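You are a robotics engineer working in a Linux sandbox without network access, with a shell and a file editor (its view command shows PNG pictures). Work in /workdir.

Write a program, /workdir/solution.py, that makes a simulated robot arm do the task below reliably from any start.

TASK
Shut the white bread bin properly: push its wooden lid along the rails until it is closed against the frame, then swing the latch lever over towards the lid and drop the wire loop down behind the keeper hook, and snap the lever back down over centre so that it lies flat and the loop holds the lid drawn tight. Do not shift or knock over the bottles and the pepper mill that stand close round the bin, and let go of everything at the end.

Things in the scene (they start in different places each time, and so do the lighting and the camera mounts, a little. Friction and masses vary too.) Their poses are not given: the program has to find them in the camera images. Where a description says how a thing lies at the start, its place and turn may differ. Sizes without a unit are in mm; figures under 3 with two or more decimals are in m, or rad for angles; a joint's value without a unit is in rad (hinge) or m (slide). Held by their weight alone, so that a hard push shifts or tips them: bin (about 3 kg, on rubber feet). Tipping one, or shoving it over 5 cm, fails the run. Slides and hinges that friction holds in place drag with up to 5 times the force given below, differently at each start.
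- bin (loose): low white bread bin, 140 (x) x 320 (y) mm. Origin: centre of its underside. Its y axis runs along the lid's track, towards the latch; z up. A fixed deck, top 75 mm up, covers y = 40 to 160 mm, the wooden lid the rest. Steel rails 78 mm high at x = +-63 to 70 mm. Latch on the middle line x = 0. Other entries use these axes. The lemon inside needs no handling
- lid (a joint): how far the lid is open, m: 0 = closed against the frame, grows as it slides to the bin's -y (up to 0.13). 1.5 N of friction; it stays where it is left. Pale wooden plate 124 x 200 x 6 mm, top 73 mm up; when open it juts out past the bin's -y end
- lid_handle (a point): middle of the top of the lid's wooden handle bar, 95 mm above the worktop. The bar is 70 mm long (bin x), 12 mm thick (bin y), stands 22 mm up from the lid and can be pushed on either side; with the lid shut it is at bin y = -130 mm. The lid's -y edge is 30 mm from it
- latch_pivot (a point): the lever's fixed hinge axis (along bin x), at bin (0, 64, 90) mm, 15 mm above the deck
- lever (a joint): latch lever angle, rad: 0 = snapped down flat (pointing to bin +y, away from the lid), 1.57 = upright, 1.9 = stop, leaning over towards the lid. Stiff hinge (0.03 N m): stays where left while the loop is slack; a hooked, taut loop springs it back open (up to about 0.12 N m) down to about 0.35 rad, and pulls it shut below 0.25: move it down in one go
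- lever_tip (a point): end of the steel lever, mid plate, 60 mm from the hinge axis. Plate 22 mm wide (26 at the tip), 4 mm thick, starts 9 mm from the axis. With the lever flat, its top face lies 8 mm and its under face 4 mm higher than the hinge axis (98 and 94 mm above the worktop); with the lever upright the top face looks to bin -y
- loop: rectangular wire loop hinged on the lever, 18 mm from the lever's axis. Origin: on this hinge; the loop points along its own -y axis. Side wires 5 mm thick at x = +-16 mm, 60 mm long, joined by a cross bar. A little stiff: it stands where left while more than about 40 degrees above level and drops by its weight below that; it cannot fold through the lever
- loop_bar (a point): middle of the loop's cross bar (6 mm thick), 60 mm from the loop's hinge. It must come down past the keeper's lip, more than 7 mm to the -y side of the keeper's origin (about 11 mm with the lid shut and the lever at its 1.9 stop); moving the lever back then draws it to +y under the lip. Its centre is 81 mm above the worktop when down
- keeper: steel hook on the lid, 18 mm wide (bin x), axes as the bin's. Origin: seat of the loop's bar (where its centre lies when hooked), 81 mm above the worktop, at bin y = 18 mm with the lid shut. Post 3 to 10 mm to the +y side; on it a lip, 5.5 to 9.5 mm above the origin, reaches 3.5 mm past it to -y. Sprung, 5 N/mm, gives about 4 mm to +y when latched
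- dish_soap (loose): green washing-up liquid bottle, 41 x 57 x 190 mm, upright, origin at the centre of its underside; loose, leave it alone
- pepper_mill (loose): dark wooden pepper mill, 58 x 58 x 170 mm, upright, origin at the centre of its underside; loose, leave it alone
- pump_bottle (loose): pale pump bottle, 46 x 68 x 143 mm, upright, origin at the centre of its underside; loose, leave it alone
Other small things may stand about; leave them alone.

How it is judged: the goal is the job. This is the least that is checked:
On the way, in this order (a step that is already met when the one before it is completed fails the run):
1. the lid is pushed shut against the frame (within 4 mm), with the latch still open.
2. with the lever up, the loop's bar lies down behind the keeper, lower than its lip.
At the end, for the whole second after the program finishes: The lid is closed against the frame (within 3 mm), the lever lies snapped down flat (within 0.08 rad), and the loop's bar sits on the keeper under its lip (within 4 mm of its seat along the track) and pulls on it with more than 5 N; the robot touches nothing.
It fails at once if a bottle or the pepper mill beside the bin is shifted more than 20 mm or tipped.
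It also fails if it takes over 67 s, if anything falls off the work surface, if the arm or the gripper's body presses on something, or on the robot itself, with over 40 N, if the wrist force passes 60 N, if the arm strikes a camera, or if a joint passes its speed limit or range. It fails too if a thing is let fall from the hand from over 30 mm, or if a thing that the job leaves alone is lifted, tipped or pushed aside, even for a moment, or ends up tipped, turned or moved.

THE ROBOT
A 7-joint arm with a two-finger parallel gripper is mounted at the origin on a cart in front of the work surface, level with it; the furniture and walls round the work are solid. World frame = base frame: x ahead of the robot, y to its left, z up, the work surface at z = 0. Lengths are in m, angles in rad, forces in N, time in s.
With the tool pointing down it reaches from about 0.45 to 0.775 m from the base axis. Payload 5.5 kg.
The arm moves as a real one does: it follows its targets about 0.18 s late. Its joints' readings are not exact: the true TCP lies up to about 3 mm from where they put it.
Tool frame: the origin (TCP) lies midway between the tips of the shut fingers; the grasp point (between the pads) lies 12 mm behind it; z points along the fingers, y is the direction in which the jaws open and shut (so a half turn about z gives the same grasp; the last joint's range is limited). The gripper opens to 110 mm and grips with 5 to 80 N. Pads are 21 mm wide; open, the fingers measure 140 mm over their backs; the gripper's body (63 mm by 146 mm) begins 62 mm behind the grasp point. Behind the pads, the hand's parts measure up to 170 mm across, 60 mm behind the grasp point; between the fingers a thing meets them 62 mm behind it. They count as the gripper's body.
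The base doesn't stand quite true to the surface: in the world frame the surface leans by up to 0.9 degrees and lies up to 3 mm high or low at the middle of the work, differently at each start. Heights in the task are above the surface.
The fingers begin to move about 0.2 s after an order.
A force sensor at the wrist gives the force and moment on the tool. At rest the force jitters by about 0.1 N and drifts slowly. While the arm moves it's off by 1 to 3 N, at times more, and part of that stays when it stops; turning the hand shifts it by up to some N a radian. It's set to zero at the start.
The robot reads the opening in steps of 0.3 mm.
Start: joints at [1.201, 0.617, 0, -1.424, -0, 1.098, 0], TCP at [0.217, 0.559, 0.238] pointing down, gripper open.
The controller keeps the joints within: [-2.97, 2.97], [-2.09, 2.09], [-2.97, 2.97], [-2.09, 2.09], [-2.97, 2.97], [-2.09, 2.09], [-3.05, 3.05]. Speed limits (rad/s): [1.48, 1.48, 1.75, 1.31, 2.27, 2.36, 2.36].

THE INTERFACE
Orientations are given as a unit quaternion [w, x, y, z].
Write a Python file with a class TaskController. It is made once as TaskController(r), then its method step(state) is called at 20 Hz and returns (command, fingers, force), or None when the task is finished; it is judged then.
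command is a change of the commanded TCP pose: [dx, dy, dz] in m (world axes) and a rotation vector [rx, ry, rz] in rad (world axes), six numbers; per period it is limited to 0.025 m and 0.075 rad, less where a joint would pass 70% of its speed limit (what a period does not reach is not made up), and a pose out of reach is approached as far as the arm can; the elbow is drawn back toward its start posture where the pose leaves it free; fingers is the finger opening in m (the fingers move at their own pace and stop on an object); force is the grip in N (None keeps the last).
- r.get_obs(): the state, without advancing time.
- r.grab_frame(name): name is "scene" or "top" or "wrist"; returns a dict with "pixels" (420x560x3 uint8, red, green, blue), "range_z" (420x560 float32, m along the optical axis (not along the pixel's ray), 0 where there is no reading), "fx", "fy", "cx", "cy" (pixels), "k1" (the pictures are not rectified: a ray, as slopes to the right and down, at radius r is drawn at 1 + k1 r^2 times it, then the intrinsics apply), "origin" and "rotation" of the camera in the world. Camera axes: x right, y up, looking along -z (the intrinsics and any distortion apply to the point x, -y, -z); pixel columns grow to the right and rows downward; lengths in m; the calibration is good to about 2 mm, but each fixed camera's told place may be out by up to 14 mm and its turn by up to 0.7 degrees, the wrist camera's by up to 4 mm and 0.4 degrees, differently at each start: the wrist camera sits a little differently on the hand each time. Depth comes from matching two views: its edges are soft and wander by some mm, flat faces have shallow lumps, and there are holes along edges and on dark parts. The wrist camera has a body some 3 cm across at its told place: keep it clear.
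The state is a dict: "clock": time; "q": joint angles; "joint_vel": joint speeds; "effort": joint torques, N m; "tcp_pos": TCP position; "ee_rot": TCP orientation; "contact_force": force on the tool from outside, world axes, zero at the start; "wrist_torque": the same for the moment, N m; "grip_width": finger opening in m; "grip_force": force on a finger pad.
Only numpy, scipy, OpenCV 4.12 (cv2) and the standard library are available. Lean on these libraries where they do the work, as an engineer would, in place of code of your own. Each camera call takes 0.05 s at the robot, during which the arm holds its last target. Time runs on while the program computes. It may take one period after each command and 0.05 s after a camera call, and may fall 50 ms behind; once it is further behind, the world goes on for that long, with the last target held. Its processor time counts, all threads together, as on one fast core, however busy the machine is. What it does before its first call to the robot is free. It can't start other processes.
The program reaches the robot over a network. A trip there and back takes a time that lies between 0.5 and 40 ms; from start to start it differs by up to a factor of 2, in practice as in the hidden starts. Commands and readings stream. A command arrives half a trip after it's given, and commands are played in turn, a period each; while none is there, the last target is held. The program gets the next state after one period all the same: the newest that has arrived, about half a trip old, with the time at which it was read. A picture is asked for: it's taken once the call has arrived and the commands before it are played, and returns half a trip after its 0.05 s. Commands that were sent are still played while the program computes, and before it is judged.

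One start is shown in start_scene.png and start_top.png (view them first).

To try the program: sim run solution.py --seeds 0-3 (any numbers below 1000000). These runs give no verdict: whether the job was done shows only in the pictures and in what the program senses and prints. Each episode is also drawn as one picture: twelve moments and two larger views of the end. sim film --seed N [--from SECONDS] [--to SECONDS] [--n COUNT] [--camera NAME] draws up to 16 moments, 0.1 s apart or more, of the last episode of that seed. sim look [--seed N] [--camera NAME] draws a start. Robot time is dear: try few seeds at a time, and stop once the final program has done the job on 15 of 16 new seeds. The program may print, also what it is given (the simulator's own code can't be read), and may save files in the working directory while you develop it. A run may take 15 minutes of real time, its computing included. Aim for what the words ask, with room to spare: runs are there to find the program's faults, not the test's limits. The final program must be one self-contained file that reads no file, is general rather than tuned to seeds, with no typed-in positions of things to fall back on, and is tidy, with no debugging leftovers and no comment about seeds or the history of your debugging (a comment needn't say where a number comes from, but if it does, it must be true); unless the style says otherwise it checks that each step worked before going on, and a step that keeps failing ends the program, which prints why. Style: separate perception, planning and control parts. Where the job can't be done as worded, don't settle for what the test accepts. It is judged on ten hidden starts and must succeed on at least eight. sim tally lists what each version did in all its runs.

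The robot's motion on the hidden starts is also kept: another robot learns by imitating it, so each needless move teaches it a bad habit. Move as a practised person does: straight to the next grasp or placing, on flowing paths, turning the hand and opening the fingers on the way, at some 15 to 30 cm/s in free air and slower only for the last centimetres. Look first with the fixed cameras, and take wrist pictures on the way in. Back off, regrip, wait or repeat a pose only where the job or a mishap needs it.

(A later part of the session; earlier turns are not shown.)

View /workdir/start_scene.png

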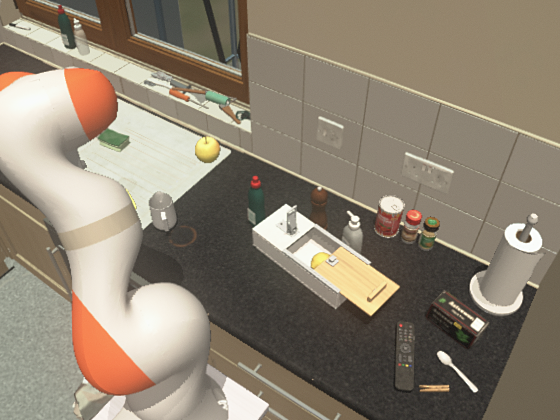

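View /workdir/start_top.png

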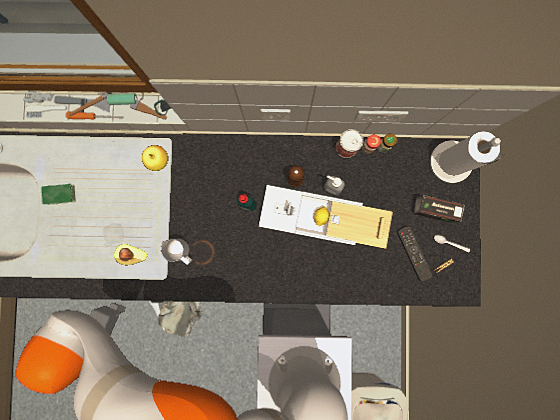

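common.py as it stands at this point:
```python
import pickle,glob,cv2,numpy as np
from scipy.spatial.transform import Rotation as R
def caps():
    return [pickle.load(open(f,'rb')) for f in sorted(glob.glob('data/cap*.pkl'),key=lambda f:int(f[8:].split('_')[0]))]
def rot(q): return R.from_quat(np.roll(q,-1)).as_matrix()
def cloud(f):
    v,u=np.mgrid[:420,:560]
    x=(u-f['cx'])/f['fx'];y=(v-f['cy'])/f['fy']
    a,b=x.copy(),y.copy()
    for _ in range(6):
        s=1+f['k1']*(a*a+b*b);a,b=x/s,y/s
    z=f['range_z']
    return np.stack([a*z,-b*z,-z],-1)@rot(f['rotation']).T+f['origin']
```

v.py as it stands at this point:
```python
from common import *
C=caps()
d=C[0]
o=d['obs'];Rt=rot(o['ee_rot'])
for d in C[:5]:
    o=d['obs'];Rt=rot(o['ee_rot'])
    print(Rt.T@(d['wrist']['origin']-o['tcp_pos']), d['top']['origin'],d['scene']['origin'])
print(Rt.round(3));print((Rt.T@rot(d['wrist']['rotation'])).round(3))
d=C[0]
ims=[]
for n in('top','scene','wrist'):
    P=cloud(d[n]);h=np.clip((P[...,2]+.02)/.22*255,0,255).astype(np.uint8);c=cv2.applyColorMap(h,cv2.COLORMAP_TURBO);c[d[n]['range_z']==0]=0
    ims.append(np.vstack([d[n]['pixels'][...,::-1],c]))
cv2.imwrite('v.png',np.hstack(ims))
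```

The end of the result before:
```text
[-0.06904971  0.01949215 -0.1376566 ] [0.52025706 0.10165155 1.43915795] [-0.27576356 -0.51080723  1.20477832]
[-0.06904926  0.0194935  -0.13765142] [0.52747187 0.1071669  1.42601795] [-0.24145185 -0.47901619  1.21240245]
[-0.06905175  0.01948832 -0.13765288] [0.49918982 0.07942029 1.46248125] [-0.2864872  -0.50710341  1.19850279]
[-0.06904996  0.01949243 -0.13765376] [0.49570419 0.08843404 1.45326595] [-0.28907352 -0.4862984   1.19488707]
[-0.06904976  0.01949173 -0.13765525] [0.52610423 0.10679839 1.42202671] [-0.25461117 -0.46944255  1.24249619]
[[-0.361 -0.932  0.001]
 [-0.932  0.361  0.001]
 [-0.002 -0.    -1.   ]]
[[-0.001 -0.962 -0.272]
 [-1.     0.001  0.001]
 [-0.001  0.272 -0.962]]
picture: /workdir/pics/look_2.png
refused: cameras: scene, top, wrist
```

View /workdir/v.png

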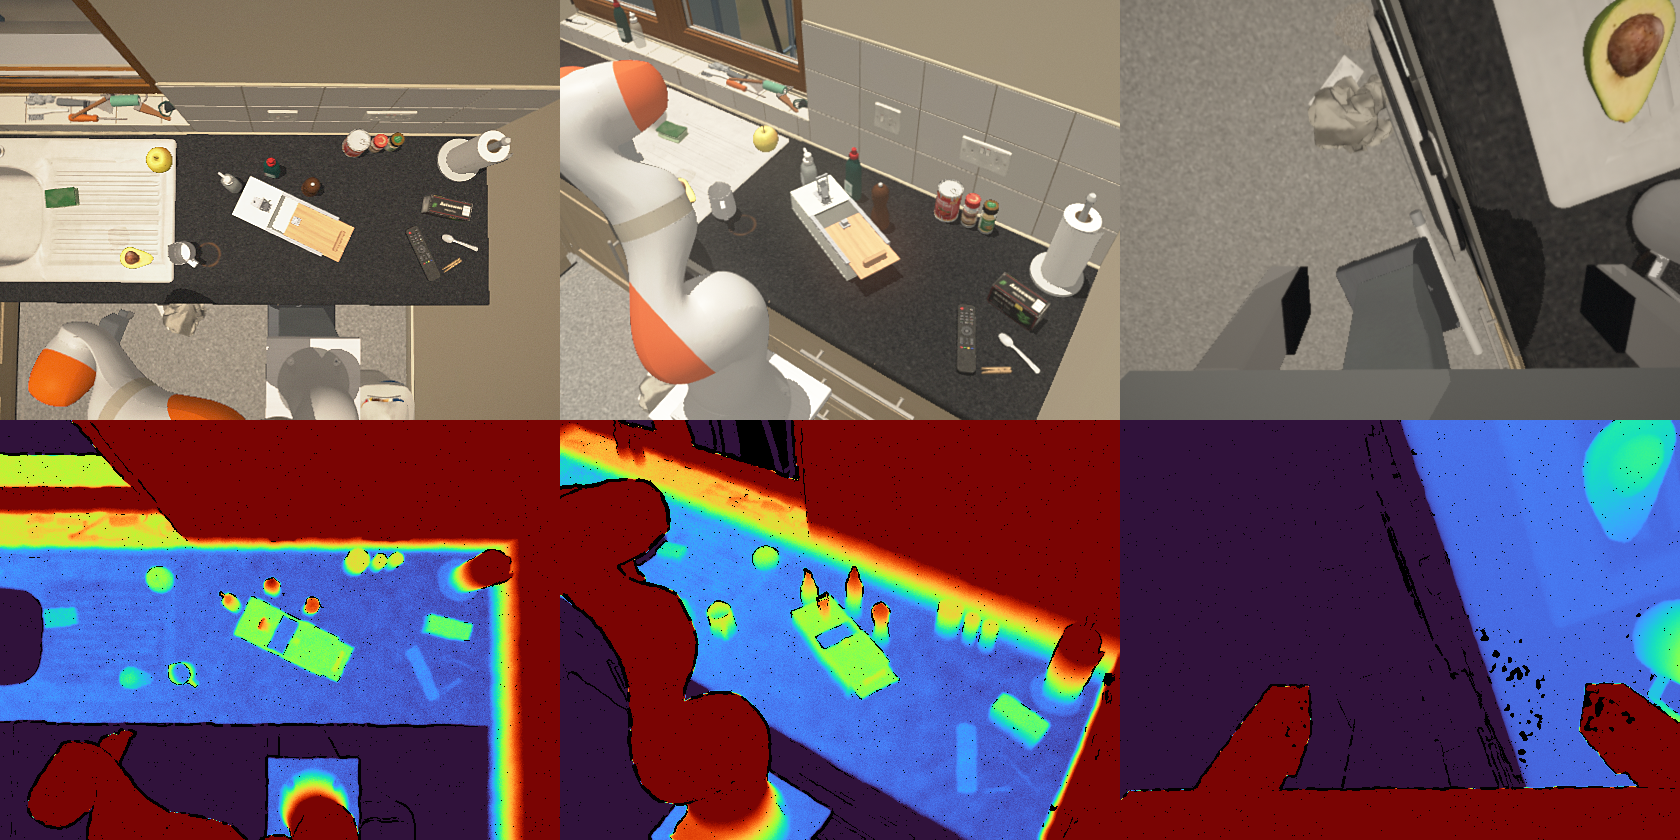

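```bash
cd /workdir; cat > coarse.py <<'E'
from common import *
def plane(P,ok):
    s=ok&(abs(P[...,2])<.04)&(P[...,0]>.36)&(P[...,0]<.85)&(abs(P[...,1])<.4)
    p=P[s][::5];A=np.c_[p[:,:2],np.ones(len(p))];w=np.ones(len(p),bool)
    for t in(.015,.008,.005,.005):
        c=np.linalg.lstsq(A[w],p[w,2],rcond=None)[0];w=abs(A@c-p[:,2])<t
    return c
def find(f):
    P=cloud(f);ok=f['range_z']>0;c=plane(P,ok)
    h=P[...,2]-P[...,0]*c[0]-P[...,1]*c[1]-c[2]
    m=(ok&(h>.06)&(h<.09)&(P[...,0]>.3)&(P[...,0]<.85)&(abs(P[...,1])<.5)&(f['pixels'].max(-1)>110)).astype(np.uint8)
    m=cv2.morphologyEx(m,cv2.MORPH_CLOSE,np.ones((3,3),np.uint8))
    hsv=cv2.cvtColor(f['pixels'],cv2.COLOR_RGB2HSV)
    n,l,st,_=cv2.connectedComponentsWithStats(m);k=1+st[1:,4].argmax();b=(l==k)&ok
    (cx,cy),(w,hh),a=cv2.minAreaRect(P[b][:,:2].astype(np.float32))
    a=np.radians(a);u=np.array([np.cos(a),np.sin(a)]) if w>hh else np.array([-np.sin(a),np.cos(a)])
    if u[1]<0:u=-u
    L=max(w,hh);o=np.array([cx,cy])+u*(L/2-.16)
    return o,u,L-.32,min(w,hh),c,P,h,ok
if __name__=='__main__':
  for i,d in enumerate(caps()):
    for n in('top','scene'):
        o,u,op,w,c,P,h,ok=find(d[n])
        print(i,n,o.round(3),np.degrees(np.arctan2(-u[0],u[1])).round(1),'open %.3f w %.3f'%(op,w),c.round(3), 'handle r %.3f'%np.linalg.norm(o-u*(.15+op)))
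        if n=='top':
            x=(P[...,:2]-o)@[u[1],-u[0]];y=(P[...,:2]-o)@u
            m=(ok&(h>.115)&(abs(x)<.2)&(abs(y)<.3)&(h<.25)).astype(np.uint8)
            nn,l=cv2.connectedComponents(m)
            for k in range(1,nn):
                s=l==k
                if s.sum()>8: print('     x %4.0f..%4.0f y %4.0f..%4.0f h %.0f'%tuple(1000*np.array([x[s].min(),x[s].max(),y[s].min(),y[s].max(),h[s].max()])))
E
python3 coarse.py
```

```text
0 top [0.568 0.096] -25.4 open 0.056 w 0.140 [-0.005  0.01   0.009] handle r 0.488
     x  182.. 200 y  264.. 300 h 249
     x  106.. 145 y   87.. 130 h 190
     x    8..  39 y  199.. 241 h 144
     x   97.. 146 y  -54.. -13 h 167
     x  -17..  19 y   69..  93 h 156
0 scene [0.597 0.188] -23.6 open 0.160 w 0.152 [-0.007  0.019  0.015] handle r 0.482
1 top [0.453 0.068] 23.3 open 0.081 w 0.141 [-0.015  0.007 -0.   ] handle r 0.563
     x  104.. 139 y  -82.. -37 h 188
     x  107.. 136 y   49..  95 h 146
     x  -18..  16 y   59..  72 h 160
     x  -31..  13 y  210.. 258 h 172
1 scene [0.481 0.066] 24.3 open 0.088 w 0.180 [-0.009  0.007  0.003] handle r 0.598
2 top [0.502 0.103] -21.0 open 0.083 w 0.140 [0.003 0.015 0.003] handle r 0.434
     x  100.. 138 y   69.. 117 h 192
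     x  109.. 134 y  -57.. -16 h 145
     x  -27..  18 y  204.. 251 h 173
     x  -14..  18 y   64..  77 h 160
2 scene [0.494 0.127] -20.4 open 0.096 w 0.154 [ 0.003  0.021 -0.004] handle r 0.422
3 top [0.477 0.104] 4.4 open 0.120 w 0.141 [ 0.01  -0.004  0.002] handle r 0.525
     x  103.. 149 y   37..  83 h 167
     x   95.. 125 y  -74.. -31 h 146
     x  -22..  17 y   76.. 107 h 155
     x  -14..  16 y  202.. 247 h 189
3 scene [0.509 0.126] 5.6 open 0.121 w 0.216 [ 0.019  0.    -0.017] handle r 0.554
4 top [0.538 0.198] -21.9 open 0.116 w 0.141 [-0.014 -0.001 -0.004] handle r 0.442
     x  115.. 141 y   73.. 120 h 146
     x  107.. 146 y  -87.. -40 h 193
     x  -20..  23 y  209.. 257 h 172
     x  -16..  19 y   67..  86 h 162
4 scene [0.538 0.202] -21.0 open 0.123 w 0.152 [-0.013 -0.002  0.013] handle r 0.444
5 top [0.47  0.212] -11.5 open 0.067 w 0.139 [-0.003  0.013 -0.005] handle r 0.427
     x   97.. 134 y   86.. 128 h 190
     x   85.. 134 y  -87.. -42 h 165
     x  -16..  10 y  223.. 263 h 144
     x  -17..  21 y   60..  81 h 161
5 scene [0.474 0.22 ] -12.0 open 0.080 w 0.155 [-0.004  0.01  -0.002] handle r 0.426
6 top [0.503 0.075] -6.2 open 0.057 w 0.141 [-0.008 -0.004  0.011] handle r 0.498
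     x  108.. 145 y   42..  91 h 191
     x  116.. 143 y  -64.. -19 h 143
     x  -20..  19 y   80.. 118 h 140
     x  -55..  -6 y  222.. 266 h 173
6 scene [0.513 0.095] -6.2 open 0.060 w 0.157 [-0.005  0.005  0.016] handle r 0.503
7 top [0.627 0.156] -13.8 open 0.090 w 0.142 [ 0.018  0.014 -0.01 ] handle r 0.575
     x  159.. 200 y  132.. 300 h 250
     x  100.. 147 y   54.. 101 h 166
     x   99.. 126 y  -51..  -6 h 144
     x  -28..   5 y  202.. 245 h 188
     x  -18..  21 y   85.. 119 h 136
7 scene [0.652 0.162] -13.8 open 0.102 w 0.217 [ 0.004  0.017 -0.008] handle r 0.598
8 top [0.477 0.106] 15.0 open 0.061 w 0.141 [-0.007 -0.002  0.008] handle r 0.540
     x  113.. 141 y  -78.. -33 h 148
     x  100.. 133 y   61.. 106 h 192
     x  -17..  19 y   77.. 102 h 153
     x  -40..   4 y  187.. 233 h 173
8 scene [0.503 0.109] 14.3 open 0.058 w 0.170 [ 0.003 -0.006  0.001] handle r 0.562
9 top [0.606 0.072] 14.4 open 0.102 w 0.141 [-0.009 -0.006  0.004] handle r 0.691
     x  185.. 200 y -299..-255 h 249
     x  108.. 147 y  -53..  -9 h 190
     x   82.. 127 y   57.. 103 h 168
     x  -12..  21 y   61..  74 h 157
     x  -41.. -15 y  219.. 268 h 146
9 scene [0.607 0.087] 14.6 open 0.107 w 0.189 [-0.004  0.004  0.008] handle r 0.691
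10 top [0.572 0.008] -18.6 open 0.068 w 0.142 [-0.012  0.015  0.006] handle r 0.540
     x  194.. 200 y  287.. 300 h 249
     x  101.. 144 y   90.. 134 h 190
     x  105.. 135 y  -85.. -36 h 146
     x  -18..  32 y  205.. 254 h 171
     x  -16..  18 y   58..  73 h 162
10 scene [0.622 0.007] -19.2 open 0.080 w 0.231 [-0.006  0.013  0.016] handle r 0.585
11 top [0.545 0.166] -24.1 open 0.088 w 0.141 [-0.001 -0.005 -0.003] handle r 0.450
     x  183.. 200 y  262.. 300 h 250
     x  112.. 139 y   78.. 117 h 146
     x   -3..  33 y  194.. 242 h 195
     x   92.. 140 y  -57.. -12 h 166
     x  -17..  19 y   72.. 101 h 154
11 scene [0.554 0.175] -23.1 open 0.100 w 0.151 [ 0.005 -0.007 -0.011] handle r 0.459
```

```bash
cd /workdir; cat > ex1.py <<'E'
import numpy as np, pickle, sys, time, cv2
from scipy.spatial.transform import Rotation as R
exec(open('common.py').read()); exec(open('coarse.py').read().split("if __name__")[0].replace('from common import *',''))
class TaskController:
    def __init__(s,r):
        s.r=r; s.pics=[]; s.log=[]
        s.o,s.u,s.op,*_=find(r.grab_frame('top'))
        st=r.get_obs(); s.p=st['tcp_pos'].copy(); s.R=R.from_matrix(rot(st['ee_rot'])); s.g=s.run()
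    def W(s,x,y,z): return np.r_[s.o+s.u*y+np.array([s.u[1],-s.u[0]])*x,z]
    def pic(s):
        f=s.r.grab_frame('wrist'); f['st']=s.st; f['after']=s.r.get_obs(); s.pics.append(f)
    def go(s,p,Rg,T,pics=()):
        p0,R0=s.p.copy(),s.R; rv=(Rg*R0.inv()).as_rotvec(); n=int(T*20)
        for i in range(1,n+1):
            t=i/n; a=t*t*(3-2*t); pn=p0+(p-p0)*a; Rn=R.from_rotvec(rv*a)*R0
            c=np.r_[pn-s.p,(Rn*s.R.inv()).as_rotvec()]; s.p,s.R=pn,Rn
            yield c
            if i in pics: s.pic()
    def run(s):
        ey=np.r_[s.u,0];ex=np.array([s.u[1],-s.u[0],0]);ez=np.array([0,0,1.])
        Rg=R.from_matrix(np.c_[-ey,np.cross(-ez,-ey),-ez])
        yield from s.go(s.W(0,.04,.25),Rg,3,(30,36,42,48,54))
        yield from s.go(s.p,Rg,.6); s.pic()
        yield from s.go(s.W(0,-.06,.22),Rg,1.2,(12,))
        yield from s.go(s.p,Rg,.6); s.pic()
        R2=R.from_rotvec(-ey*.9)*Rg
        yield from s.go(s.W(-.09,.02,.18),R2,2.)
        yield from s.go(s.p,R2,.6); s.pic()
        pickle.dump(dict(pics=s.pics,log=s.log,o=s.o,u=s.u),open('data/ex1.pkl','wb'))
    def step(s,st):
        s.st=st; s.log.append((st,s.p.copy()))
        c=next(s.g,None)
        return None if c is None else (c,0.,20.)
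E
sim run ex1.py --seeds 3
cat > v.py <<'E'
from common import *
D=pickle.load(open('data/ex1.pkl','rb'))
ims=[f['pixels'][...,::-1] for f in D['pics']]
while len(ims)%3: ims.append(ims[0]*0)
cv2.imwrite('v.png',np.vstack([np.hstack(ims[i:i+3]) for i in range(0,len(ims),3)]))
for f in D['pics']:
    for k in('st','after'):
        o=f[k];print(k,o['clock'],o['tcp_pos'].round(4),(rot(o['ee_rot']).T@(f['origin']-o['tcp_pos'])).round(4),o['grip_width'])
for st,p in D['log'][::3]: print(st['clock'],p.round(4),(1000*(st['tcp_pos']-p)).round(1),st['contact_force'].round(1),round(st['grip_width'],4))
E
python3 v.py
```

View /workdir/v.png

```text
seed 3: ran (9.91 s)
  peaks (forces smoothed over 0.04 s; joint_speed as a share of its limit): {'wrist_N': 2.35, 'joint_speed': 0.67}
seed 3 drawn, picture: /workdir/pics/film_13_3.png
1 run
st 1.5583 [0.3229 0.3889 0.2427] [-0.0675  0.0183 -0.1377] 0.000339
after 1.6167 [0.3303 0.377  0.243 ] [-0.0783  0.0268 -0.1373] 0.000339
st 1.9167 [0.3618 0.3257 0.2445] [-0.0675  0.0184 -0.1377] 0.000339
after 1.9833 [0.3699 0.3125 0.2449] [-0.0799  0.027  -0.1373] 0.000339
st 2.2833 [0.3989 0.2653 0.2463] [-0.0676  0.0186 -0.1377] 0.000339
after 2.3417 [0.4054 0.2548 0.2466] [-0.0779  0.0248 -0.1374] 0.000339
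st 2.6417 [0.4316 0.2121 0.2479] [-0.0678  0.0188 -0.1377] 0.000339
after 2.7 [0.4369 0.2034 0.2482] [-0.0766  0.0235 -0.1374] 0.000339
st 3.0 [0.4569 0.1708 0.2491] [-0.0681  0.0191 -0.1377] 0.000339
after 3.0667 [0.461  0.1641 0.2493] [-0.0751  0.0223 -0.1375] 0.000339
st 3.9667 [0.4749 0.1412 0.25  ] [-0.0691  0.0195 -0.1377] 0.000339
after 4.025 [0.4749 0.1412 0.25  ] [-0.069   0.0195 -0.1377] 0.000339
st 4.625 [0.4771 0.1129 0.2415] [-0.0681  0.0195 -0.1374] 0.000339
after 4.6917 [0.4777 0.1054 0.2392] [-0.0757  0.0195 -0.1396] 0.000339
st 5.8917 [0.4822 0.0415 0.22  ] [-0.069   0.0195 -0.1377] 0.000339
after 5.95 [0.4822 0.0415 0.22  ] [-0.0691  0.0195 -0.1377] 0.000339
st 8.55 [0.5669 0.1631 0.2312] [-0.069   0.0195 -0.1377] 0.000339
after 8.6083 [0.5669 0.1631 0.2312] [-0.069   0.0195 -0.1377] 0.000339
0.0583 [0.2169 0.5595 0.2375] [0. 0. 0.] [-0.  -0.  -0.1] 0.1105
0.2083 [0.2187 0.5564 0.2376] [-1.8  2.9 -0.1] [-0.3  0.3  0.2] 0.1105
0.3583 [0.2241 0.5478 0.2379] [-5.5  8.8 -0.3] [-0.4  0.3 -0.6] 0.0875
0.5083 [0.2325 0.5341 0.2383] [-9.3 15.1 -0.5] [-1.  -0.2  0. ] 0.0271
0.6583 [0.2437 0.516  0.2388] [-12.7  20.7  -0.6] [-0.5  0.8 -0.2] 0.0014
0.8083 [0.2572 0.4941 0.2395] [-15.6  25.6  -0.7] [-0.3  0.9 -1.5] 0.0003
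0.9583 [0.2726 0.4691 0.2402] [-18.   29.8  -0.8] [-0.3  0.6 -0.6] 0.0003
1.1083 [0.2896 0.4416 0.241 ] [-20.   33.2  -0.9] [ 0.6  0.2 -0.9] 0.0003
1.2583 [0.3077 0.4122 0.2419] [-21.4  35.8  -1. ] [-0.4 -0.7 -0.4] 0.0003
1.4083 [0.3266 0.3816 0.2428] [-22.5  37.6  -1. ] [ 0.4 -0.1 -1.1] 0.0003
1.5583 [0.3459 0.3503 0.2438] [-23.   38.6  -1.1] [-0.5 -0.8 -1. ] 0.0003
1.7667 [0.3652 0.3191 0.2447] [-20.2  33.7  -1. ] [-0.6  0.6  0.5] 0.0003
1.9167 [0.3841 0.2884 0.2456] [-22.3  37.2  -1.1] [ 0.2 -0.6 -1.4] 0.0003
2.1333 [0.4022 0.259  0.2465] [-18.8  31.3  -0.9] [-1.2  0.3  0. ] 0.0003
2.2833 [0.4192 0.2315 0.2473] [-20.3  33.7  -1. ] [ 0.5  0.2 -0.1] 0.0003
2.4917 [0.4346 0.2065 0.248 ] [-16.5  27.3  -0.8] [-1.2 -0.  -0.9] 0.0003
2.6417 [0.4481 0.1847 0.2487] [-16.5  27.4  -0.8] [ 1.1  0.8 -1.6] 0.0003
2.85 [0.4592 0.1666 0.2492] [-12.2  20.1  -0.6] [ 0.3  0.2 -0.2] 0.0003
3.0 [0.4677 0.1529 0.2497] [-10.8  17.9  -0.5] [-0.3 -0.4 -0.8] 0.0003
3.2167 [0.473  0.1442 0.2499] [-6.1 10.  -0.3] [-0.2 -0.7 -0.1] 0.0003
3.3667 [0.4749 0.1412 0.25  ] [-3.2  5.3 -0.2] [-0.3 -0.7 -0.9] 0.0003
3.5167 [0.4749 0.1412 0.25  ] [-0.8  1.3 -0. ] [ 0.  -0.4 -0.2] 0.0003
3.6667 [0.4749 0.1412 0.25  ] [-0.2  0.3 -0. ] [-0.4 -0.1 -0.4] 0.0003
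3.8167 [0.4749 0.1412 0.25  ] [-0.   0.1 -0. ] [-0.3 -0.  -0.4] 0.0003
3.9667 [0.4749 0.1412 0.25  ] [-0.  0. -0.] [-0.5  0.1 -0.5] 0.0003
4.175 [0.4752 0.1369 0.2487] [-0.3  4.   1.2] [-0.3  0.5 -0.4] 0.0003
4.325 [0.4761 0.1256 0.2453] [-0.8 11.6  3.5] [-0.3  0.4 -0.6] 0.0003
4.475 [0.4772 0.1096 0.2405] [-1.2 17.9  5.4] [-0.4  0.9  0.3] 0.0003
4.625 [0.4786 0.0913 0.235 ] [-1.5 21.6  6.5] [-0.7  0.9 -0. ] 0.0003
4.8417 [0.4799 0.073  0.2295] [-1.3 19.2  5.8] [-0.4  1.3 -0.8] 0.0003
4.9917 [0.4811 0.057  0.2247] [-1.3 19.8  5.9] [-0.7 -0.1 -0.8] 0.0003
5.1417 [0.4819 0.0457 0.2213] [-1.  15.4  4.6] [-0.  -0.3 -0.4] 0.0003
5.2917 [0.4822 0.0415 0.22  ] [-0.5  7.7  2.3] [ 0.2 -0.6 -1. ] 0.0003
5.4417 [0.4822 0.0415 0.22  ] [-0.1  1.9  0.6] [ 0.  -0.6 -0.3] 0.0003
5.5917 [0.4822 0.0415 0.22  ] [-0.   0.4  0.1] [ 0.1 -0.1 -0.4] 0.0003
5.7417 [0.4822 0.0415 0.22  ] [-0.   0.1  0. ] [ 0.1  0.  -0.3] 0.0003
5.8917 [0.4822 0.0415 0.22  ] [-0.  0.  0.] [ 0.2  0.1 -0.5] 0.0003
6.1 [0.4807 0.0426 0.2194] [ 1.5 -1.1  0.6] [ 0.5 -0.2 -0.3] 0.0003
6.25 [0.4764 0.0459 0.2176] [ 4.4 -3.3  1.8] [ 0.3 -0.   0.2] 0.0003
6.4 [0.4699 0.0509 0.2148] [ 7.3 -5.5  2.9] [ 0.7  0.4 -0.8] 0.0003
6.55 [0.4616 0.0573 0.2114] [ 9.8 -7.3  3.8] [-0.1  0.  -0.2] 0.0003
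6.7 [0.452  0.0646 0.2073] [11.8 -8.8  4.5] [-0.6  0.3 -0.7] 0.0003
6.85 [0.4416 0.0726 0.203 ] [23.4 -8.2  8.3] [-2.  -0.5 -1.3] 0.0003
7.0 [0.4309 0.0808 0.1985] [48.4 -4.6 16.3] [ 0.1 -0.4 -0.2] 0.0003
7.15 [0.4203 0.0889 0.1941] [76.6  1.  25. ] [ 0.8  0.  -1.6] 0.0003
7.3 [0.4104 0.0965 0.1899] [104.2   8.1  33.1] [-0.2 -0.4 -0.7] 0.0003
7.45 [0.4016 0.1032 0.1862] [129.   16.4  39.8] [-0.4  0.2 -0.1] 0.0003
7.6 [0.3944 0.1087 0.1832] [149.5  25.   44.6] [-0.3 -0.3 -0. ] 0.0003
7.75 [0.3893 0.1126 0.1811] [164.9  33.6  47.8] [-0.5  0.2 -0.7] 0.0003
7.9 [0.3868 0.1145 0.1801] [174.6  41.2  49.8] [-0.7 -0.2  0.3] 0.0003
8.05 [0.3866 0.1146 0.18  ] [178.7  46.4  50.7] [-0.1  0.  -0.1] 0.0003
8.2 [0.3866 0.1146 0.18  ] [179.9  48.   51.1] [-0.5 -0.4 -0.7] 0.0003
8.35 [0.3866 0.1146 0.18  ] [180.2  48.3  51.2] [-0.2 -0.4 -0.5] 0.0003
8.5 [0.3866 0.1146 0.18  ] [180.3  48.4  51.2] [-0.4 -0.4 -0.5] 0.0003
```

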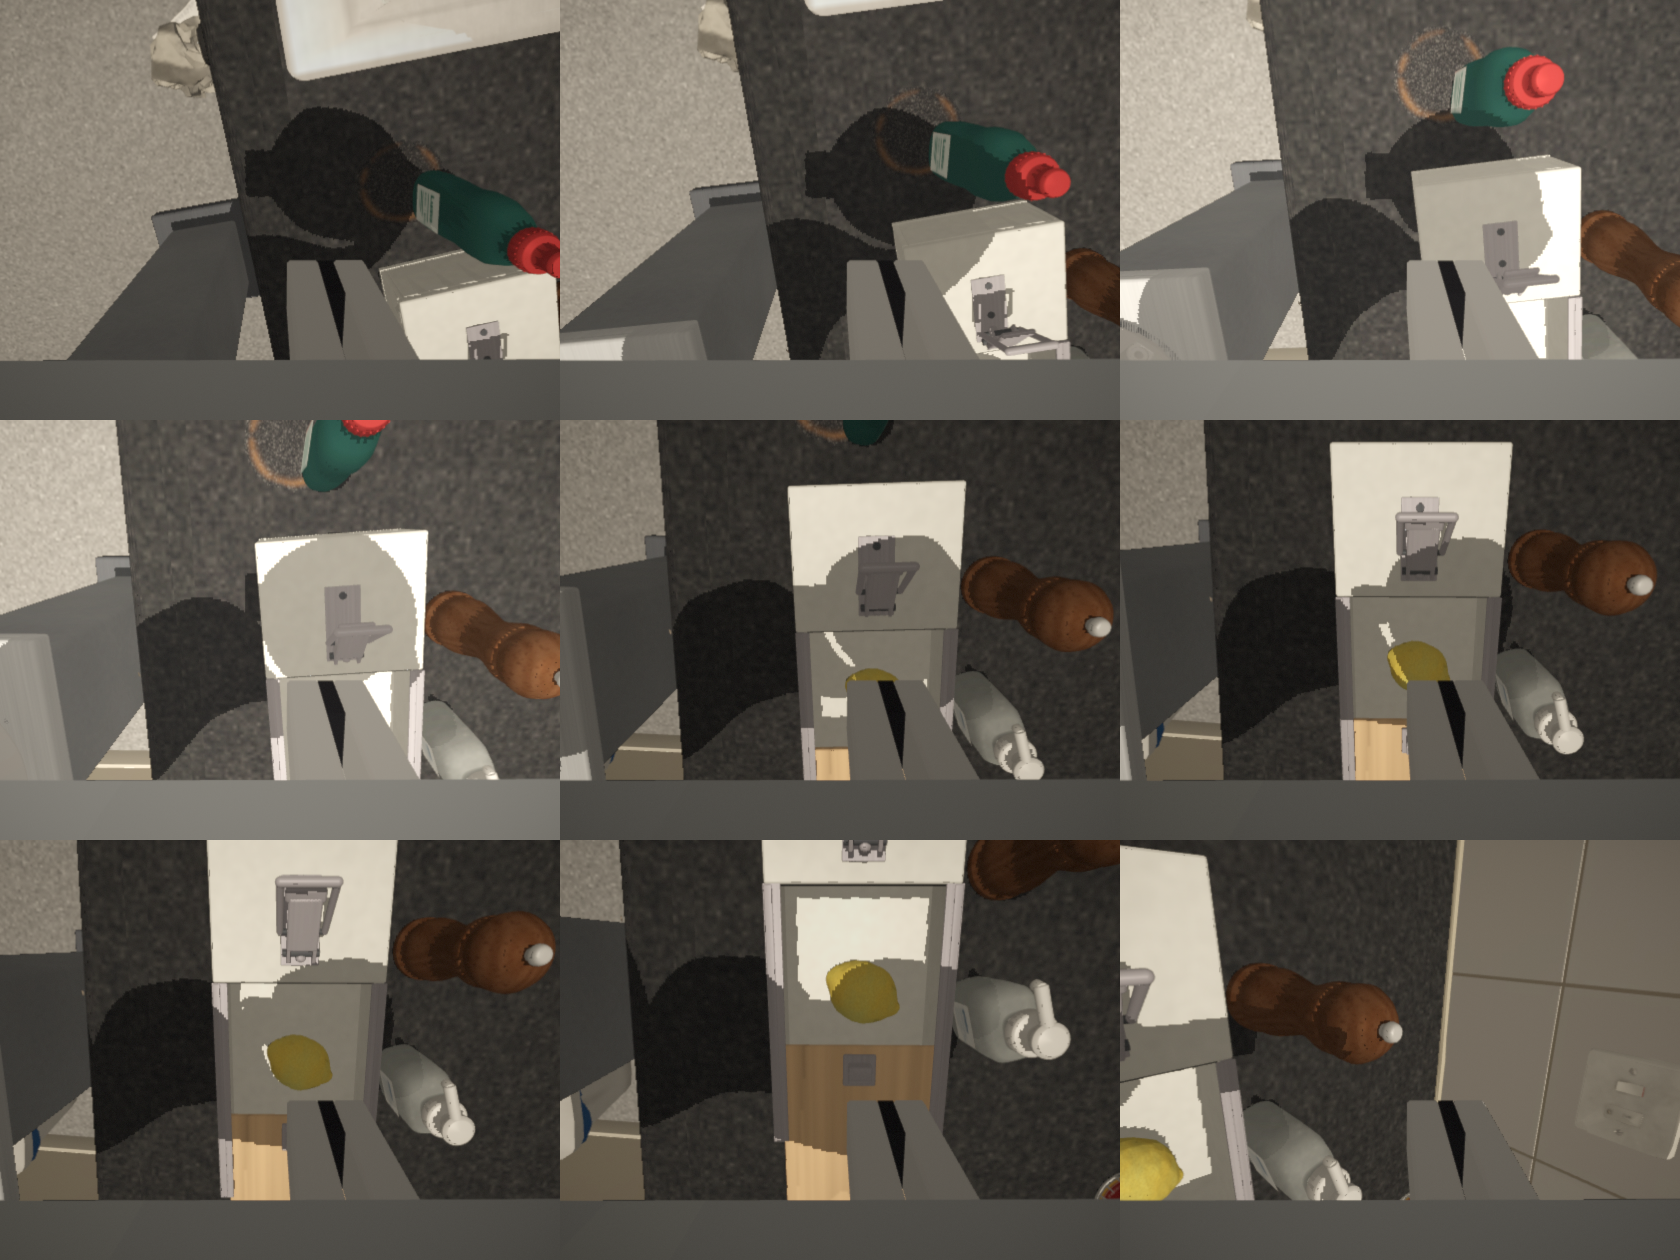

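```bash
cd /workdir; cat > v.py <<'E'
from common import *
D=pickle.load(open('data/ex1.pkl','rb'))
o,u=D['o'],D['u']
def plot(a,b,c,ra,rb,s=4):
    W,H=int((ra[1]-ra[0])*s),int((rb[1]-rb[0])*s)
    im=np.full((H,W,3),255,np.uint8)
    for t in range(-400,400,10):
        col=(200,200,200) if t%50 else (120,120,255)
        cv2.line(im,(int((t-ra[0])*s),0),(int((t-ra[0])*s),H),col);cv2.line(im,(0,int((rb[1]-t)*s)),(W,int((rb[1]-t)*s)),col)
    i=((rb[1]-b)*s).astype(int);j=((a-ra[0])*s).astype(int);k=(i>=0)&(i<H-1)&(j>=0)&(j<W-1)
    for di in(0,1):
        for dj in (0,1): im[i[k]+di,j[k]+dj]=c[k]
    return im
f=D['pics'][5];st=f['st'];P=(cloud(f)-st['tcp_pos'])@rot(st['ee_rot'])*1000
m=(f['range_z']>0)&(f['range_z']<.17);p=P[m];c=f['pixels'][m]//2
row0=np.hstack([plot(p[:,1],-p[:,2],c,(-80,80),(-10,110)),plot(p[:,0],-p[:,2],c,(-80,80),(-10,110)),plot(p[:,1],p[:,0],c,(-80,80),(-60,60))])
rows=[]
for f in D['pics'][2:8]:
    P=cloud(f);m=(f['range_z']>.17);p=P[m];c=f['pixels'][m]//2
    x=(p[:,:2]-o)@[u[1],-u[0]]*1000;y=(p[:,:2]-o)@u*1000;z=p[:,2]*1000
    k=abs(x)<30
    rows.append(plot(y[k],z[k],c[k],(20,180),(60,180)))
cv2.imwrite('v.png',np.vstack([row0,np.hstack(rows[:3]),np.hstack(rows[3:])]))
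ims=[cv2.resize(D['pics'][i]['pixels'][y:y+160,x:x+160,::-1],None,fx=4,fy=4,interpolation=cv2.INTER_CUBIC) for i,x,y in((1,360,220),(5,220,50),(6,220,10),(5,260,230),(3,270,130),(7,220,150))]
cv2.imwrite('v2.png',np.vstack([np.hstack(ims[:3]),np.hstack(ims[3:])]))
E
python3 v.py
```

View /workdir/v.png

View /workdir/v2.png

View /workdir/pics/film_13_3.png

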